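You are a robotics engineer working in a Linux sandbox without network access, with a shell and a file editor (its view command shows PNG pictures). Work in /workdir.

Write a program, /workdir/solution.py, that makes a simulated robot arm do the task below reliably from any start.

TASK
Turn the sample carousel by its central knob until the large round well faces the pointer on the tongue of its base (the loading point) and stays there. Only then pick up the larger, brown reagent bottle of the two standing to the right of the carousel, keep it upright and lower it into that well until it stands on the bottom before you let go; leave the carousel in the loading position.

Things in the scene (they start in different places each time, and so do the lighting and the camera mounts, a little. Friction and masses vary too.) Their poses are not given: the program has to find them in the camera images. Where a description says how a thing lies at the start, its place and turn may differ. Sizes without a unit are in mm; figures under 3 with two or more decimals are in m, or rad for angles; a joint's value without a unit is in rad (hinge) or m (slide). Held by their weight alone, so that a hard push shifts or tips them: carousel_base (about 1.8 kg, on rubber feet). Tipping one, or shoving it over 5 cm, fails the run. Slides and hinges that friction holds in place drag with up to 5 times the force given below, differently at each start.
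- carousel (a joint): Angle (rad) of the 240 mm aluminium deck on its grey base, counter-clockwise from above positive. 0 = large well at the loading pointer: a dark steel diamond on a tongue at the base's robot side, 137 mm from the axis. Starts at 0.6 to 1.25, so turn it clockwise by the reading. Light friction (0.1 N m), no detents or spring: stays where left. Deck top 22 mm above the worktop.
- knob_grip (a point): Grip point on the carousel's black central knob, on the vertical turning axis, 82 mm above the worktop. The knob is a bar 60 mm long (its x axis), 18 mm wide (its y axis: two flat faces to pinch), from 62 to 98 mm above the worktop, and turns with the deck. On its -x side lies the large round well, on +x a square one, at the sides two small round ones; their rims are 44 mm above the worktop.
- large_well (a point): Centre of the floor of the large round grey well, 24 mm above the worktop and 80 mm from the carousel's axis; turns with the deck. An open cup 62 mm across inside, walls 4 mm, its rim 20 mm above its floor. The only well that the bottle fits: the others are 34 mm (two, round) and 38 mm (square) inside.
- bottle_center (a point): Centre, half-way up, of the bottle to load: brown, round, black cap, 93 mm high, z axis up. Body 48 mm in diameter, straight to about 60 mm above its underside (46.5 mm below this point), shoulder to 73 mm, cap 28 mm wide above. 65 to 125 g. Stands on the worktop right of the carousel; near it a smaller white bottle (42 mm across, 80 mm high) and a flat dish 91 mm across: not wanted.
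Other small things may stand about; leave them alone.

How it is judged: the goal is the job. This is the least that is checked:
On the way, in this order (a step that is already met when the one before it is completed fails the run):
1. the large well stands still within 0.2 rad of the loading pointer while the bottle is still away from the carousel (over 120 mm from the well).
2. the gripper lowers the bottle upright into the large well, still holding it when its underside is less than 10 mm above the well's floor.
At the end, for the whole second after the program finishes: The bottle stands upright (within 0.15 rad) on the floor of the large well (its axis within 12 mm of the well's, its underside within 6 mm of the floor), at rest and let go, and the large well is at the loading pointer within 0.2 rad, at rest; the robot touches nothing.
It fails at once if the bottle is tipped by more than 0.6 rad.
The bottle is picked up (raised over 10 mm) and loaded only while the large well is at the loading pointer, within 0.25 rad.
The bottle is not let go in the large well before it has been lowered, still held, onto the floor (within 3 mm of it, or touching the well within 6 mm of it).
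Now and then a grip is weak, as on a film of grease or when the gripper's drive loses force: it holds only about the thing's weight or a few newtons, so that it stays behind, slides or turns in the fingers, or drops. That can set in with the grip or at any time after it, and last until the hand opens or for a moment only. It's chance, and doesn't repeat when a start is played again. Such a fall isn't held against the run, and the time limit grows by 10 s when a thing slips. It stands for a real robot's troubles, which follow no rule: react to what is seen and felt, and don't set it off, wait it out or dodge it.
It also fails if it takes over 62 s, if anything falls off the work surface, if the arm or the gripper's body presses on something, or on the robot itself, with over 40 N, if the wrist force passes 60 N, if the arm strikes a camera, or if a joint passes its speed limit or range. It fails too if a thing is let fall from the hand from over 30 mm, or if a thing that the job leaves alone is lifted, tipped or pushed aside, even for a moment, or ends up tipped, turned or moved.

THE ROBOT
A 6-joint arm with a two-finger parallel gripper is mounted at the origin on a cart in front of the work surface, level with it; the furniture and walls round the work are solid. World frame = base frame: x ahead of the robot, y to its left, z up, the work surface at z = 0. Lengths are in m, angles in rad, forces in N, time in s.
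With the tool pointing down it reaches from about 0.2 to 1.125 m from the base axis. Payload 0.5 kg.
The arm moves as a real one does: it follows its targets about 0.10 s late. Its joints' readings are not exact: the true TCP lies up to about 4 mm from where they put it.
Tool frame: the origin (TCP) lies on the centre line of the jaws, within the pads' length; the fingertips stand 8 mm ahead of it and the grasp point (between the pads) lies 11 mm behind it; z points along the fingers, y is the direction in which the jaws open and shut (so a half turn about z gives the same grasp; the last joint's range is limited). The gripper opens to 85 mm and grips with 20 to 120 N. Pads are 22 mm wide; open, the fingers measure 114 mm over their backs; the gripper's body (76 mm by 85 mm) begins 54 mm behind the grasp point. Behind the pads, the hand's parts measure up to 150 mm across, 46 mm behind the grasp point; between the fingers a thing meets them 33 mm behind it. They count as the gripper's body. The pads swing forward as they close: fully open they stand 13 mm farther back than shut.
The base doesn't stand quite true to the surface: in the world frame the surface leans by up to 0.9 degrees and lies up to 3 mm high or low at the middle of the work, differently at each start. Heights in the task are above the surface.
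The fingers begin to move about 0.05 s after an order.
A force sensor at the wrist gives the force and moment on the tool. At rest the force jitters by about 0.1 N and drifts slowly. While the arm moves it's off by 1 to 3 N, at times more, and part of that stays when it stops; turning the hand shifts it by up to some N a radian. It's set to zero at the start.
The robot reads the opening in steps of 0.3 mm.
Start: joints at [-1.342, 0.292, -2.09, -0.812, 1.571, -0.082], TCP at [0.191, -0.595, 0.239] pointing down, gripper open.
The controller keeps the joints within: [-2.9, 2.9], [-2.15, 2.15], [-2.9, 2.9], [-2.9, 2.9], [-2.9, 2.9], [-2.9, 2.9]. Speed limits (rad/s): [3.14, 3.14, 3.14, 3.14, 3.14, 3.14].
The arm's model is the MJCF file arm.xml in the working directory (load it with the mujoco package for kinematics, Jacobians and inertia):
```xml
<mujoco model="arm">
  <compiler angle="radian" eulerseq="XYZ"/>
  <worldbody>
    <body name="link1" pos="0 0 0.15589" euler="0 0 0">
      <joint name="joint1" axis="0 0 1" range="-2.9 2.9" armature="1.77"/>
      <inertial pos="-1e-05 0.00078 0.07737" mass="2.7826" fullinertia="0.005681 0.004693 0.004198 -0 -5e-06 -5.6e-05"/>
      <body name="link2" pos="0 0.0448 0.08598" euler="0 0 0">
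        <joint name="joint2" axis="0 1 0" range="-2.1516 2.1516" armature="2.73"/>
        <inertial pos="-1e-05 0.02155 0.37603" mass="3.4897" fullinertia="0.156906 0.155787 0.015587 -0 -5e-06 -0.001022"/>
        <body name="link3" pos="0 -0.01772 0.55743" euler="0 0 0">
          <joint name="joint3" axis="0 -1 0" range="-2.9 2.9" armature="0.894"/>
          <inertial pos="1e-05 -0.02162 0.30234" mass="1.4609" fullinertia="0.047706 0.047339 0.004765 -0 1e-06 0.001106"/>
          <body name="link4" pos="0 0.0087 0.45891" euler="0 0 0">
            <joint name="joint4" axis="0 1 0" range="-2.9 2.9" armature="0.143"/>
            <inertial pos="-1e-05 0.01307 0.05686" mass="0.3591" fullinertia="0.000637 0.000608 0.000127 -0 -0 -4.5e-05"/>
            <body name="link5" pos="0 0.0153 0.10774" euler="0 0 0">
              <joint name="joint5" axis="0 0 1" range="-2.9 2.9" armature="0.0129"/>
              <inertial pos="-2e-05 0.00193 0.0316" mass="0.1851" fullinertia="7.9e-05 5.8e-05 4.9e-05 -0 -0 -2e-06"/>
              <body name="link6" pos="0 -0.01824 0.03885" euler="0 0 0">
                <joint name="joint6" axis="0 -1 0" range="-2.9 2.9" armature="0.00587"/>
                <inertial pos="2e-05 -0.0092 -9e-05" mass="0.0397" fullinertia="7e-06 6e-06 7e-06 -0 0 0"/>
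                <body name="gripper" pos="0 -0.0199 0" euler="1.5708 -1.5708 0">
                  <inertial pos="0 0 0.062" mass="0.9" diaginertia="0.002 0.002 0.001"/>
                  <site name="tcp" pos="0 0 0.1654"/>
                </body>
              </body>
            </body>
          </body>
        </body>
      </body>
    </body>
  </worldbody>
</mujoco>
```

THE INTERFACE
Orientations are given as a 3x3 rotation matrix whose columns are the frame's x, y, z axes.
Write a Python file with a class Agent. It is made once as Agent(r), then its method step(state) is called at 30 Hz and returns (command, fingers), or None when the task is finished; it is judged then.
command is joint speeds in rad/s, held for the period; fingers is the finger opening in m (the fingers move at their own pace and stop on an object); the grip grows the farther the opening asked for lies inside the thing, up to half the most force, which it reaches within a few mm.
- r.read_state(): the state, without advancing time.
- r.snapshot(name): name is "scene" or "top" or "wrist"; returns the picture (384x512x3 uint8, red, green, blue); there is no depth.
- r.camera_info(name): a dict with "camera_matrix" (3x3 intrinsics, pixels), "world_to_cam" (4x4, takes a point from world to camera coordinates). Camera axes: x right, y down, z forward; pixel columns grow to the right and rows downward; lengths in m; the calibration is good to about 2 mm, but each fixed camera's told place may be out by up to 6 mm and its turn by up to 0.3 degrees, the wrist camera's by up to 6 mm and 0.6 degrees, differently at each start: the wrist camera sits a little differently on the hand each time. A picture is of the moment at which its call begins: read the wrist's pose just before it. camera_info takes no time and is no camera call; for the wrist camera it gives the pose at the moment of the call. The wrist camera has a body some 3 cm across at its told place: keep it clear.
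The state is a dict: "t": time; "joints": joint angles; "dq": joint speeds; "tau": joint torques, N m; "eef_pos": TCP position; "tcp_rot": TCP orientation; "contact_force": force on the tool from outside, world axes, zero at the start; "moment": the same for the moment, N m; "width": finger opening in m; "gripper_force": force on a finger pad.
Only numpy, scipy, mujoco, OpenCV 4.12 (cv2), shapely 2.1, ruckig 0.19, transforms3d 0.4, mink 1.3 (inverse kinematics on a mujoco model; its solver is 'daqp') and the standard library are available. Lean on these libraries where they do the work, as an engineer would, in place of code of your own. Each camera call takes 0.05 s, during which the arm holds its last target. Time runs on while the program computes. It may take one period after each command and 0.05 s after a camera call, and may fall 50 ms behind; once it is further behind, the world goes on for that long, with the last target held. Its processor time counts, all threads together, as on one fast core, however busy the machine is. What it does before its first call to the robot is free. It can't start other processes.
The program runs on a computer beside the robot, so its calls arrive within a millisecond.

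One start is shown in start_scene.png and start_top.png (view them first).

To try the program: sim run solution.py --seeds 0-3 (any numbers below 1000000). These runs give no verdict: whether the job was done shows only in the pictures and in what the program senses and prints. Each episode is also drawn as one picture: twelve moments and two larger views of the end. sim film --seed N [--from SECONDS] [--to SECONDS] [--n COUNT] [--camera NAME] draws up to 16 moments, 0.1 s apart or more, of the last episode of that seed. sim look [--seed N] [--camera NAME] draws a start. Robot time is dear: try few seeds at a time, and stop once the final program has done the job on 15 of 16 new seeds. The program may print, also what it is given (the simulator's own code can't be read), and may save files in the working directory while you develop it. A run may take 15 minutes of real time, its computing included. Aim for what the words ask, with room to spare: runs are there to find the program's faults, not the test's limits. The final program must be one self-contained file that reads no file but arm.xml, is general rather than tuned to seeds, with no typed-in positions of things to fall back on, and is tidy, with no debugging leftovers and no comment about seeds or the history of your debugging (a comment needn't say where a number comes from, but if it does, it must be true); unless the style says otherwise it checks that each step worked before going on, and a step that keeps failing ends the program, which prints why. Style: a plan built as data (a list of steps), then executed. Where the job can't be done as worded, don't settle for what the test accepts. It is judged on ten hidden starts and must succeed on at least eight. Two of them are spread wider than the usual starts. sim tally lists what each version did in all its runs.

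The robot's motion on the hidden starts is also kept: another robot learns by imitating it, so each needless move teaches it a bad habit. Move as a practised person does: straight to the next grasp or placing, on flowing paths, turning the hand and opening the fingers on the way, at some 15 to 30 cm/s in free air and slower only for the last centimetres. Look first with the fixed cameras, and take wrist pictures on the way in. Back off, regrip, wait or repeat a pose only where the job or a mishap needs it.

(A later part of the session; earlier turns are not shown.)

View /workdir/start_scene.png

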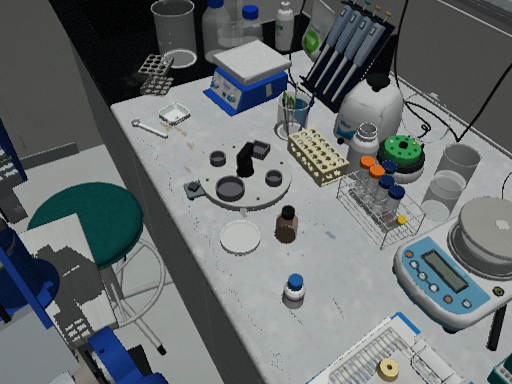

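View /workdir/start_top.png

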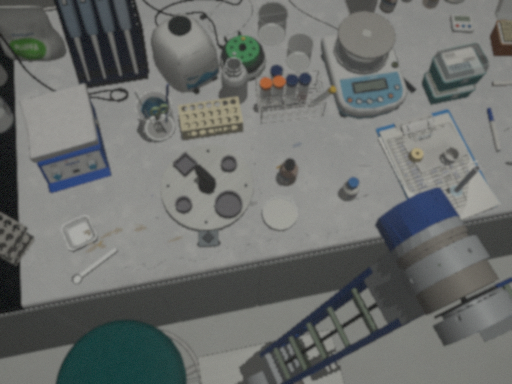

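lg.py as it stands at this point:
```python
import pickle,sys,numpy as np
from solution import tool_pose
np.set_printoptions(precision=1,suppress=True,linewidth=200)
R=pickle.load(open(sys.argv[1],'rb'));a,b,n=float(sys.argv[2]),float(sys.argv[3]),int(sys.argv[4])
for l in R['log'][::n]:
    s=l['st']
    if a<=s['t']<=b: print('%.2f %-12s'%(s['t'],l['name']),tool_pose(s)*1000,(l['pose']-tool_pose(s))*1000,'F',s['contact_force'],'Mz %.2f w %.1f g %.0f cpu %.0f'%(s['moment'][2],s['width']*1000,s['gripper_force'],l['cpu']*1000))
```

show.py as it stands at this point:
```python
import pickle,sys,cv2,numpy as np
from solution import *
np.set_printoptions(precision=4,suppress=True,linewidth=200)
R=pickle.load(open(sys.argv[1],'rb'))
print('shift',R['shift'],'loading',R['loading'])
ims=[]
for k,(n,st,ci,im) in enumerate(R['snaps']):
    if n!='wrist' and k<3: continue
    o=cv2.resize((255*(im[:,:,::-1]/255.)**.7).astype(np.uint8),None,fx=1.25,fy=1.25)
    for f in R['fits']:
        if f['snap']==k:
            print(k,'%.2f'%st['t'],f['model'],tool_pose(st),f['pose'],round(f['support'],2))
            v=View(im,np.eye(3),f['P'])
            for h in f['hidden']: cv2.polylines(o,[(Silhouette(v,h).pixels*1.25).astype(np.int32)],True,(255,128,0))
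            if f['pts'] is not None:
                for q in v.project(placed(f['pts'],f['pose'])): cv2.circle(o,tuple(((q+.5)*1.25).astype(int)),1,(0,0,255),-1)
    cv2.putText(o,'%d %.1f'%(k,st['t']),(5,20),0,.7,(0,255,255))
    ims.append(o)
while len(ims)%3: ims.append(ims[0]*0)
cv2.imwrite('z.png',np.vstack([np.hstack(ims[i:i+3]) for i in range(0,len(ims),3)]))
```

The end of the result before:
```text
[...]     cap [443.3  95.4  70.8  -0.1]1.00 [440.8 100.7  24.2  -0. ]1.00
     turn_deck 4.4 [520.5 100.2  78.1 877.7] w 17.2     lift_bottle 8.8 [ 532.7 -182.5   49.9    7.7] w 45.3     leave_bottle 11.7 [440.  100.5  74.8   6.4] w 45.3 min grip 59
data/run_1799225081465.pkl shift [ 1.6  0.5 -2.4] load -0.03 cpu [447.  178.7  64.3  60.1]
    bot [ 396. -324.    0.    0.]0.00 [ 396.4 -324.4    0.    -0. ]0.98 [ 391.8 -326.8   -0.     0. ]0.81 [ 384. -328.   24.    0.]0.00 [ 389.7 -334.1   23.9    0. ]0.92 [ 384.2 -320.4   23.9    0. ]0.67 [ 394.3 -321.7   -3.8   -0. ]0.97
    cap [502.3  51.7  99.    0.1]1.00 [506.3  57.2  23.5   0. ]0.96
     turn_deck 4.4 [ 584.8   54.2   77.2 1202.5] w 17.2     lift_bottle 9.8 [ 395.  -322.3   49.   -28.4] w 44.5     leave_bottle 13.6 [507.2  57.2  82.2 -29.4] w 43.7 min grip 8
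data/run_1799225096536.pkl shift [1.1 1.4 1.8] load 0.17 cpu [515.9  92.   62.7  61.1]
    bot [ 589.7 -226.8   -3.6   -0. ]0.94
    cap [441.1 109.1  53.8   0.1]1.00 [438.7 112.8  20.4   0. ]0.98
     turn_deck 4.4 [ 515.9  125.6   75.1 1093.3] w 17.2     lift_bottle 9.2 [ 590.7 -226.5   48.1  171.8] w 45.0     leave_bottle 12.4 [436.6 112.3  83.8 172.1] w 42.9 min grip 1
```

```bash
cd /workdir; python lg.py data/run_1799225096536.pkl 9.1 12.6 2 | cut -c1-125; python lg.py data/run_1799225081465.pkl 9.7 13.7 4 | cut -c1-125; python lg.py data/run_1799225072445.pkl 8.8 12.6 3 | cut -c1-125; python show.py data/run_1799225096536.pkl >/dev/null; sim tally
```

View /workdir/z.png

```text
9.11 grip_bottle  [ 590.  -226.5   47.5  171.2] [-0.3 -0.3 -0.1  0.9] F [ 0.7  3.8 -0. ] Mz -0.09 w 51.7 g 0 cpu 1
9.18 grip_bottle  [ 590.8 -226.6   48.1  171.7] [-1.1 -0.2 -0.7  0.5] F [-3.   6.1 19.2] Mz -0.10 w 45.0 g 63 cpu 0
9.24 lift_bottle  [ 590.7 -226.5   48.1  171.9] [-1.  -0.2 -0.4  0.3] F [-0.5  3.5  6.2] Mz -0.10 w 45.0 g 61 cpu 1
9.31 lift_bottle  [ 590.8 -226.5   48.1  171.9] [-1.1 -0.2  1.6  0.3] F [-0.4  3.7  6.3] Mz -0.11 w 45.0 g 62 cpu 0
9.38 lift_bottle  [ 590.7 -226.5   48.   171.9] [-1.  -0.2  7.1  0.3] F [1.2 3.1 2.6] Mz -0.11 w 45.0 g 61 cpu 0
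9.44 lift_bottle  [ 589.4 -225.9   47.7  171.9] [ 0.2 -0.9 16.2  0.2] F [ 0.9  3.8 -1.3] Mz -0.11 w 46.9 g 11 cpu 0
9.51 lift_bottle  [ 588.3 -225.4   51.3  171.9] [ 1.4 -1.4 24.1  0.3] F [ 1.5  4.  -1.2] Mz -0.09 w 46.9 g 1 cpu 1
9.57 lift_bottle  [ 587.7 -225.1   60.1  171.9] [ 2.  -1.7 27.6  0.3] F [ 0.5  3.1 -2.4] Mz -0.09 w 45.6 g 15 cpu 0
9.64 carry_bottle [ 586.9 -224.7   71.4  171.9] [ 2.7 -2.  27.7  0.2] F [ 0.7  3.3 -0.9] Mz -0.11 w 42.9 g 61 cpu 4
9.71 carry_bottle [ 586.3 -224.4   83.5  171.9] [ 2.9 -1.4 24.5  0.3] F [ 1.   3.5 -0.6] Mz -0.10 w 42.9 g 61 cpu 1
9.78 carry_bottle [ 586.5 -224.5   95.   172. ] [ 1.4  1.9 18.2  0.2] F [ 1.   3.6 -0.2] Mz -0.10 w 42.9 g 61 cpu 0
9.84 carry_bottle [ 586.5 -223.9  104.4  172.7] [-1.6  7.8 10.8 -0.5] F [ 0.6  3.6 -0.2] Mz -0.10 w 42.9 g 61 cpu 0
9.91 carry_bottle [ 587.5 -221.8  111.8  172.5] [-7.  15.4  3.7 -0.3] F [ 1.2  2.3 -0.5] Mz -0.09 w 42.9 g 61 cpu 0
9.97 carry_bottle [ 586.7 -216.2  116.   171.5] [-11.7  22.1  -0.5   0.7] F [2.  2.6 0.6] Mz -0.09 w 42.9 g 61 cpu 1
10.04 carry_bottle [ 581.8 -206.   116.4  171.1] [-12.8  25.2  -0.8   1. ] F [ 1.9  3.2 -0.5] Mz -0.09 w 42.9 g 61 cpu 1
10.11 carry_bottle [ 575.5 -193.2  115.9  171.3] [-12.5  25.8  -0.4   0.8] F [ 0.5  3.1 -0.9] Mz -0.10 w 42.9 g 61 cpu 1
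10.18 carry_bottle [ 569.  -179.5  115.5  172. ] [-12.   25.5   0.    0.1] F [ 1.8  3.2 -1.2] Mz -0.09 w 42.9 g 61 cpu 1
10.24 carry_bottle [ 562.9 -165.8  115.4  172.4] [-11.9  25.2   0.1  -0.3] F [ 1.1  3.  -0.7] Mz -0.11 w 42.9 g 61 cpu 0
10.31 carry_bottle [ 556.9 -152.3  115.5  172.6] [-11.9  25.1   0.   -0.5] F [ 1.1  3.6 -0.7] Mz -0.09 w 42.9 g 61 cpu 0
10.38 carry_bottle [ 551.  -138.8  115.5  172.7] [-11.9  25.    0.   -0.6] F [ 0.9  3.2 -0.5] Mz -0.09 w 42.9 g 61 cpu 0
10.44 carry_bottle [ 545.  -125.5  115.6  172.5] [-12.   25.   -0.1  -0.4] F [ 0.5  3.4 -1. ] Mz -0.11 w 42.9 g 61 cpu 0
10.51 carry_bottle [ 539.1 -112.   115.8  172.5] [-12.   24.9  -0.3  -0.3] F [ 1.   3.9 -0.7] Mz -0.10 w 42.9 g 61 cpu 0
10.57 carry_bottle [533.  -98.6 115.9 172.5] [-12.   24.9  -0.4  -0.4] F [ 0.8  3.9 -1.1] Mz -0.11 w 42.9 g 61 cpu 2
10.64 carry_bottle [527.  -85.2 115.9 172.6] [-11.9  24.9  -0.4  -0.4] F [ 0.6  3.3 -1.1] Mz -0.08 w 42.9 g 61 cpu 0
10.71 carry_bottle [521.  -71.7 116.  172.6] [-11.9  24.8  -0.5  -0.4] F [ 0.9  3.5 -0.3] Mz -0.09 w 42.9 g 61 cpu 0
10.78 carry_bottle [515.  -58.4 116.  172.5] [-11.9  24.8  -0.5  -0.4] F [1.1 4.1 0.1] Mz -0.08 w 42.9 g 61 cpu 0
10.84 carry_bottle [509.  -45.  116.  172.5] [-11.9  24.8  -0.5  -0.3] F [ 2.2  4.2 -0.5] Mz -0.10 w 42.9 g 61 cpu 0
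10.91 carry_bottle [503.  -31.6 116.  172.5] [-11.9  24.8  -0.5  -0.3] F [ 1.4  3.4 -0.2] Mz -0.09 w 42.9 g 61 cpu 0
10.97 carry_bottle [497.  -18.3 116.  172.4] [-11.9  24.9  -0.5  -0.3] F [ 1.5  4.2 -0. ] Mz -0.09 w 42.9 g 61 cpu 0
11.04 carry_bottle [491.   -4.9 116.  172.3] [-11.9  24.9  -0.5  -0.2] F [ 1.2  4.5 -0.9] Mz -0.09 w 42.9 g 61 cpu 0
11.11 carry_bottle [485.    8.5 116.1 172.3] [-11.9  24.9  -0.5  -0.2] F [ 0.3  3.9 -0.8] Mz -0.10 w 42.9 g 61 cpu 0
11.18 carry_bottle [479.   21.9 116.1 172.4] [-11.9  24.8  -0.5  -0.2] F [ 0.6  3.5 -1. ] Mz -0.10 w 42.9 g 61 cpu 0
11.24 carry_bottle [473.   35.3 116.1 172.3] [-11.9  24.8  -0.5  -0.2] F [ 1.4  3.2 -1.1] Mz -0.09 w 42.9 g 61 cpu 0
11.31 carry_bottle [467.   48.7 116.1 172.3] [-11.9  24.8  -0.5  -0.1] F [ 0.4  3.3 -1. ] Mz -0.10 w 42.9 g 61 cpu 0
11.38 carry_bottle [461.   62.1 116.1 172.3] [-11.7  24.4  -0.5  -0.1] F [ 1.4  3.9 -0.6] Mz -0.10 w 42.9 g 61 cpu 0
11.44 carry_bottle [455.   75.4 116.1 172.4] [-10.7  22.1  -0.5  -0.2] F [ 1.3  4.  -1.3] Mz -0.10 w 42.9 g 61 cpu 1
11.51 lower_bottle [449.3  87.9 116.  172.9] [-8.5 17.5 -0.5 -0.8] F [ 0.4  4.1 -0.5] Mz -0.09 w 42.9 g 61 cpu 0
11.57 lower_bottle [444.4  98.5 116.  173.8] [-5.7 11.6 -1.5 -1.6] F [ 0.9  3.9 -1. ] Mz -0.09 w 42.9 g 61 cpu 0
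11.64 lower_bottle [441.1 106.1 115.9 174.6] [-3.2  5.7 -5.  -2.4] F [ 1.   4.5 -1.1] Mz -0.10 w 42.9 g 61 cpu 1
11.76 lower_bottle [439.8 112.2 116.2 174.8] [ -2.3  -0.1 -11.7  -2.6] F [ 0.7  3.9 -0.2] Mz -0.10 w 42.9 g 61 cpu 0
11.82 lower_bottle [440.2 112.7 114.2 173.9] [ -3.8  -0.6 -16.2  -1.7] F [ 0.8  3.5 -0.1] Mz -0.10 w 42.9 g 61 cpu 1
11.89 lower_bottle [439.9 112.7 108.8 173.3] [ -4.2  -0.5 -15.8  -1.2] F [ 1.1  3.6 -0.4] Mz -0.11 w 42.9 g 61 cpu 0
11.96 lower_bottle [438.  112.4 102.2 172.9] [ -2.3  -0.2 -12.8  -0.7] F [ 0.4  3.8 -0.9] Mz -0.10 w 42.9 g 61 cpu 0
12.03 lower_bottle [436.3 112.1  96.5 172.7] [-0.6  0.  -9.5 -0.5] F [ 0.2  3.3 -1.1] Mz -0.10 w 42.9 g 61 cpu 1
12.09 lower_bottle [435.9 112.1  92.1 172.4] [-0.2  0.1 -6.8 -0.2] F [ 0.3  3.6 -1.1] Mz -0.10 w 42.9 g 61 cpu 0
12.16 lower_bottle [436.1 112.2  89.  172.2] [-0.4 -0.  -4.7 -0. ] F [ 0.9  4.1 -0.6] Mz -0.09 w 42.9 g 61 cpu 0
12.22 lower_bottle [436.2 112.2  86.8 172.1] [-0.5 -0.1 -3.6  0. ] F [ 0.7  4.  -1. ] Mz -0.11 w 42.9 g 61 cpu 3
12.29 lower_bottle [436.3 112.2  85.4 172.1] [-0.6 -0.1 -3.1  0.1] F [ 0.8  3.8 -0.9] Mz -0.11 w 42.9 g 61 cpu 0
12.36 lower_bottle [436.4 112.2  84.2 172.1] [-0.7 -0.1 -3.   0.1] F [ 0.8  3.8 -0.6] Mz -0.11 w 42.9 g 61 cpu 1
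12.43 leave_bottle [437.1 112.3  83.6 172.1] [-1.4 -0.1  0.1  0.1] F [-0.4  2.9  7.9] Mz -0.10 w 42.9 g 62 cpu 0
12.49 leave_bottle [437.  112.4  83.5 172.1] [-1.3 -0.2  0.3  0. ] F [0.9 3.6 0.8] Mz -0.10 w 48.8 g 0 cpu 0
12.56 leave_bottle [436.4 112.3  83.  172.1] [-0.6 -0.1  1.1  0.1] F [ 1.   3.5 -0.1] Mz -0.08 w 58.4 g 0 cpu 0
9.81 lift_bottle  [ 395.  -322.3   49.   -28.5] [-0.7  0.5 -1.5 -0.7] F [-3.7 -0.7  8. ] Mz 0.06 w 44.5 g 61 cpu 0
9.94 lift_bottle  [ 395.  -322.3   49.   -28.5] [-0.7  0.5  5.9 -0.7] F [-3.6 -0.9  8.1] Mz 0.06 w 44.5 g 61 cpu 0
10.07 lift_bottle  [ 392.6 -319.9   52.   -28.5] [ 1.8 -1.9 24.  -0.7] F [-2.5 -1.9 -2.2] Mz 0.05 w 44.5 g 61 cpu 0
10.21 lift_bottle  [ 390.9 -318.1   71.6  -28.5] [ 3.5 -3.6 33.3 -0.8] F [-2.6 -1.6 -1.6] Mz 0.05 w 44.5 g 61 cpu 0
10.34 lift_bottle  [ 391.1 -318.4  100.4  -28.5] [ 3.3 -3.3 32.7 -0.7] F [-3.2 -2.6 -0.9] Mz 0.06 w 44.5 g 61 cpu 0
10.47 carry_bottle [ 391.7 -319.   128.5  -28.5] [ 3.3 -0.5 22.5 -0.7] F [-3.  -2.5  0.2] Mz 0.05 w 44.5 g 61 cpu 0
10.61 carry_bottle [ 392.1 -317.9  146.8  -32.7] [ 6.9 12.1  9.   3.5] F [-2.9 -3.2 -0.4] Mz 0.05 w 44.5 g 61 cpu 0
10.74 carry_bottle [ 399.4 -307.2  154.8  -35.4] [ 7.1 26.8  1.1  6.2] F [-2.  -4.2 -1.1] Mz 0.04 w 45.0 g 29 cpu 0
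10.88 carry_bottle [ 407.3 -281.4  155.1  -34. ] [ 7.4 29.2  0.8  4.8] F [-2.4 -3.1 -1.3] Mz 0.05 w 43.7 g 61 cpu 1
11.01 carry_bottle [ 415.7 -252.9  155.   -32.9] [ 7.3 28.8  0.9  3.7] F [-3.  -2.6 -1. ] Mz 0.06 w 43.7 g 61 cpu 0
11.14 carry_bottle [ 424.1 -224.5  155.   -32.5] [ 7.1 28.6  0.8  3.3] F [-2.7 -2.3 -0.5] Mz 0.05 w 43.7 g 61 cpu 0
11.28 carry_bottle [ 432.5 -196.3  155.1  -32.5] [ 7.  28.5  0.8  3.3] F [-1.7 -2.  -0.7] Mz 0.05 w 43.7 g 61 cpu 0
11.41 carry_bottle [ 440.9 -168.1  155.   -32.4] [ 6.8 28.4  0.8  3.2] F [-2.9 -2.2 -0.9] Mz 0.03 w 43.7 g 61 cpu 1
11.54 carry_bottle [ 449.3 -139.9  155.1  -32.4] [ 6.8 28.4  0.8  3.2] F [-2.4 -2.4 -0.8] Mz 0.05 w 43.7 g 61 cpu 0
11.68 carry_bottle [ 457.1 -111.5  155.1  -32.4] [ 7.2 28.1  0.8  3.2] F [-2.6 -2.1 -0.4] Mz 0.05 w 43.7 g 61 cpu 0
11.81 carry_bottle [463.2 -82.6 155.1 -32.4] [ 9.3 27.4  0.8  3.1] F [-2.5 -2.9  0.2] Mz 0.04 w 43.7 g 61 cpu 1
11.94 carry_bottle [471.2 -54.5 157.1 -32.3] [ 9.6 27.4 -1.2  3.1] F [-2.8 -2.7 -0.8] Mz 0.05 w 43.7 g 61 cpu 1
12.07 carry_bottle [479.9 -26.6 158.6 -32.2] [ 9.2 27.6 -2.8  3. ] F [-3.4 -2.6 -1.4] Mz 0.05 w 43.7 g 61 cpu 0
12.21 carry_bottle [488.2   1.5 158.9 -32.2] [ 9.  27.4 -3.   3. ] F [-3.2 -2.5 -0.6] Mz 0.05 w 43.7 g 61 cpu 2
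12.34 lower_bottle [496.3  28.7 159.  -31.5] [ 7.  20.6 -3.1  2.3] F [-2.8 -2.  -1.3] Mz 0.05 w 43.7 g 61 cpu 0
12.47 lower_bottle [502.4  48.5 158.8 -30. ] [ 3.   8.1 -7.5  0.8] F [-2.6 -2.  -0.6] Mz 0.05 w 43.7 g 61 cpu 0
12.66 lower_bottle [505.6  56.5 151.5 -29.3] [  0.2   0.6 -13.4   0.1] F [-3.3 -2.6  0.2] Mz 0.06 w 43.7 g 61 cpu 0
12.79 lower_bottle [509.8  56.8 140.5 -30. ] [ -4.    0.3 -16.2   0.7] F [-2.6 -2.3 -0.1] Mz 0.04 w 43.7 g 61 cpu 0
12.93 lower_bottle [508.4  56.9 125.5 -30.1] [ -2.6   0.2 -18.4   0.9] F [-2.8 -2.3 -0.6] Mz 0.05 w 43.7 g 61 cpu 0
13.06 lower_bottle [507.7  56.9 108.  -30.2] [ -1.9   0.2 -16.7   1. ] F [-2.2 -2.6 -0.8] Mz 0.04 w 43.7 g 61 cpu 0
13.19 lower_bottle [507.8  56.8  92.3 -30.2] [-2.   0.2 -7.4  1. ] F [-2.5 -2.6 -1.6] Mz 0.05 w 43.7 g 61 cpu 0
13.32 lower_bottle [506.6  56.8  85.2 -30.2] [-0.8  0.2 -2.5  1. ] F [-3.1 -2.3 -0.9] Mz 0.04 w 43.7 g 61 cpu 1
13.46 lower_bottle [506.8  56.9  83.6 -30.2] [-1.   0.2 -2.8  1. ] F [-3.1 -2.3 -0.7] Mz 0.04 w 43.7 g 61 cpu 0
13.59 leave_bottle [507.2  57.2  82.2 -29.4] [-1.4 -0.1  0.   0.2] F [-4.1 -2.7  5.5] Mz 0.06 w 43.7 g 62 cpu 0
8.85 grip_bottle  [ 395.2 -213.5   48.9   84.1] [-0.5  0.4 -1.8  0.5] F [-5.3 -5.2  5.5] Mz -0.22 w 46.6 g 6 cpu 1
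8.95 lift_bottle  [ 395.6 -213.8   49.4   84.1] [-0.8  0.7 -2.   0.4] F [-3.5 -3.1  7.7] Mz -0.22 w 44.8 g 61 cpu 1
9.05 lift_bottle  [ 395.6 -213.8   49.3   84.1] [-0.9  0.7  2.3  0.5] F [-2.2 -4.1  3.1] Mz -0.23 w 44.8 g 61 cpu 0
9.15 lift_bottle  [ 393.8 -212.5   48.8   84.1] [ 1.  -0.6 14.8  0.4] F [-2.1 -3.6 -2. ] Mz -0.22 w 46.6 g 8 cpu 0
9.25 lift_bottle  [ 392.1 -211.3   56.3   84.5] [ 2.7 -1.8 25.   0. ] F [-2.1 -4.9 -1. ] Mz -0.21 w 46.6 g 2 cpu 0
9.35 settle       [ 390.7 -210.4   71.6   84.5] [ 4.1 -2.7 27.5  0. ] F [-2.6 -3.9 -1.1] Mz -0.22 w 33.8 g 0 cpu 0
9.45 settle       [ 390.7 -210.5   89.7   84.5] [ 4.  -2.6 20.1  0.1] F [-2.8 -4.5 -0.8] Mz -0.22 w 25.5 g 60 cpu 0
9.55 settle       [ 391.5 -211.   103.5   84.5] [ 3.2 -2.1  8.3  0. ] F [-2.4 -4.2  0. ] Mz -0.22 w 25.5 g 60 cpu 1
9.65 settle       [ 392.3 -211.5  109.    84.5] [ 2.5 -1.6  2.9  0.1] F [-2.6 -4.5 -0.8] Mz -0.23 w 25.7 g 49 cpu 0
9.75 free_hand    [ 393.2 -212.2  110.    84.4] [ 2.1 -0.9  0.9  0.1] F [-2.5 -4.1 -0.9] Mz -0.22 w 26.8 g 16 cpu 1
9.85 free_hand    [ 395.  -213.4  110.7   84.5] [ 0.6  0.4 -5.6  0.1] F [-2.6 -4.5 -0.4] Mz -0.23 w 26.8 g 16 cpu 1
9.95 free_hand    [ 397.1 -214.9  109.9   84.5] [ -1.5   1.9 -12.2   0. ] F [-2.  -4.6 -0.2] Mz -0.24 w 26.8 g 16 cpu 0
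10.05 free_hand    [ 399.1 -216.3  104.3   84.5] [ -3.6   3.3 -10.3   0. ] F [-2.2 -4.8 -0.6] Mz -0.24 w 26.8 g 16 cpu 0
10.15 free_hand    [ 397.1 -214.9   97.8   83.6] [-1.6  1.9 -5.5  1. ] F [-2.5 -4.1 -1.3] Mz -0.22 w 26.8 g 16 cpu 0
10.25 free_hand    [ 395.2 -213.6   94.3   83. ] [ 0.4  0.5 -3.5  1.5] F [-2.2 -4.1 -1.5] Mz -0.23 w 26.8 g 16 cpu 1
10.35 free_hand    [ 395.2 -213.5   92.2   82.7] [ 0.4  0.5 -2.9  1.8] F [-2.3 -4.1 -1. ] Mz -0.22 w 26.8 g 16 cpu 1
10.45 free_hand    [ 395.2 -213.6   90.3   82.6] [ 0.4  0.5 -2.5  2. ] F [-2.3 -4.7 -0.7] Mz -0.24 w 26.8 g 16 cpu 1
10.55 free_hand    [ 395.4 -213.7   88.7   82.5] [ 0.2  0.6 -2.4  2. ] F [-2.6 -4.3 -1.1] Mz -0.22 w 26.8 g 16 cpu 1
10.65 free_hand    [ 395.8 -213.6   87.2   83. ] [-0.2  0.6 -2.4  1.6] F [-2.3 -4.4 -1.4] Mz -0.22 w 26.8 g 16 cpu 0
10.75 free_hand    [ 396.2 -213.6   85.8   83.6] [-0.7  0.6 -2.5  0.9] F [-2.1 -4.6 -1.1] Mz -0.21 w 26.8 g 16 cpu 0
10.85 free_hand    [ 396.6 -213.8   84.5   83.8] [-1.1  0.7 -2.7  0.7] F [-2.3 -4.3 -1. ] Mz -0.20 w 26.8 g 16 cpu 1
10.95 free_hand    [ 397.  -213.9   83.2   83.8] [-1.5  0.9 -2.9  0.7] F [-2.  -4.1 -1.1] Mz -0.22 w 26.8 g 16 cpu 0
11.05 free_hand    [ 396.5 -213.5   81.6   83.8] [-0.9  0.5 -2.8  0.7] F [-2.6 -4.3 -1.3] Mz -0.22 w 26.8 g 16 cpu 1
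11.15 free_hand    [ 396.  -213.2   79.9   83.8] [-0.4  0.2 -2.6  0.7] F [-2.4 -4.5 -1.1] Mz -0.23 w 26.8 g 16 cpu 1
11.25 free_hand    [ 396.3 -213.3   78.6   83.8] [-0.8  0.3 -2.8  0.8] F [-2.8 -4.   1.3] Mz -0.20 w 26.8 g 16 cpu 1
11.35 free_hand    [ 396.5 -213.4   77.2   84.3] [-0.9  0.4 -2.9  0.2] F [-2.6 -4.   1.8] Mz -0.23 w 27.1 g 16 cpu 0
11.45 free_hand    [ 396.6 -213.5   75.7   84.7] [-1.1  0.5 -2.9 -0.1] F [-2.2 -4.   1.9] Mz -0.22 w 27.1 g 16 cpu 1
11.55 free_hand    [ 396.3 -213.2   74.1   84.9] [-0.7  0.2  0.  -0.3] F [-2.5 -3.9  2.8] Mz -0.24 w 27.1 g 16 cpu 0
11.65 free_hand    [ 396.  -213.1   73.4   84.9] [-0.5  0.1  0.7 -0.4] F [-2.4 -4.3  0.2] Mz -0.23 w 33.0 g 0 cpu 1
11.75 free_hand    [ 395.5 -212.8   72.9   84.9] [ 0.  -0.3  2.2 -0.4] F [-2.9 -4.5  0.4] Mz -0.24 w 47.7 g 0 cpu 0
11.85 free_hand    [ 394.8 -212.2   72.4   84.9] [ 0.8 -0.8  9.4 -0.4] F [-2.7 -4.4 -0.6] Mz -0.22 w 62.4 g 0 cpu 1
11.95 free_hand    [ 393.3 -211.2   76.2   84.9] [ 2.2 -1.8 20.2 -0.4] F [-2.8 -4.3 -0.5] Mz -0.22 w 71.8 g 0 cpu 0
12.05 free_hand    [ 391.6 -210.    87.9   85. ] [ 4.  -3.  29.3 -0.4] F [-2.5 -4.1 -0.2] Mz -0.23 w 72.1 g 0 cpu 0
12.15 free_hand    [ 391.6 -210.   106.9   85. ] [ 4.  -3.  31.6 -0.4] F [-2.4 -4.3  0.4] Mz -0.21 w 72.1 g 0 cpu 0
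12.25 free_hand    [ 392.2 -210.4  128.8   85. ] [ 3.3 -2.6 26.2 -0.4] F [-2.4 -4.6  0.4] Mz -0.22 w 72.1 g 0 cpu 1
12.35 free_hand    [ 392.8 -210.9  147.6   84.9] [ 2.7 -2.2 15.9 -0.4] F [-1.5 -4.3  0.8] Mz -0.23 w 72.1 g 0 cpu 0
12.45 free_hand    [ 393.2 -211.1  159.    84.9] [ 2.4 -1.9  6.4 -0.4] F [-2.4 -4.1  0.4] Mz -0.22 w 72.1 g 0 cpu 0
12.55 free_hand    [ 393.8 -211.6  163.2   84.9] [ 1.7 -1.5  2.1 -0.4] F [-2.2 -4.  -0.1] Mz -0.22 w 72.1 g 0 cpu 0
version 1, cap.py: 2 runs, on seeds 0-1; peak wrist force 0 N, highest fall 0 mm, largest shift of a thing to be left alone 0 mm
version 2, cap.py: 10 runs, on seeds 2-11; peak wrist force 0 N, highest fall 0 mm, largest shift of a thing to be left alone 0 mm
version 3, dev.py: 2 runs, on seeds 0-1; peak wrist force 21 N, highest fall 0 mm, largest shift of a thing to be left alone 0 mm
version 4, dev.py: 4 runs, on seeds 2-3,9,11; peak wrist force 14 N, highest fall 0 mm, largest shift of a thing to be left alone 0 mm
version 5, palm.py: 1 runs, on seeds 11; peak wrist force 9 N, highest fall 0 mm, largest shift of a thing to be left alone 0 mm
version 6, dev.py: 4 runs, on seeds 12-15; peak wrist force 35 N, highest fall 0 mm, largest shift of a thing to be left alone 0 mm
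version 7, f_turn.py: 1 runs, on seeds 14; peak wrist force 18 N, highest fall 0 mm, largest shift of a thing to be left alone 0 mm
version 8, f_lift.py: 1 runs, on seeds 13; peak wrist force 14 N, highest fall 0 mm, largest shift of a thing to be left alone 0 mm
version 9, f_carry.py: 1 runs, on seeds 12; peak wrist force 5 N, highest fall 73 mm, largest shift of a thing to be left alone 0 mm
version 10, f_lower.py: 1 runs, on seeds 15; peak wrist force 11 N, highest fall 41 mm, largest shift of a thing to be left alone 0 mm
version 11, dev.py: 8 runs, on seeds 100-107; peak wrist force 19 N, highest fall 0 mm, largest shift of a thing to be left alone 0 mm
The program as it stands hasn't run.
```

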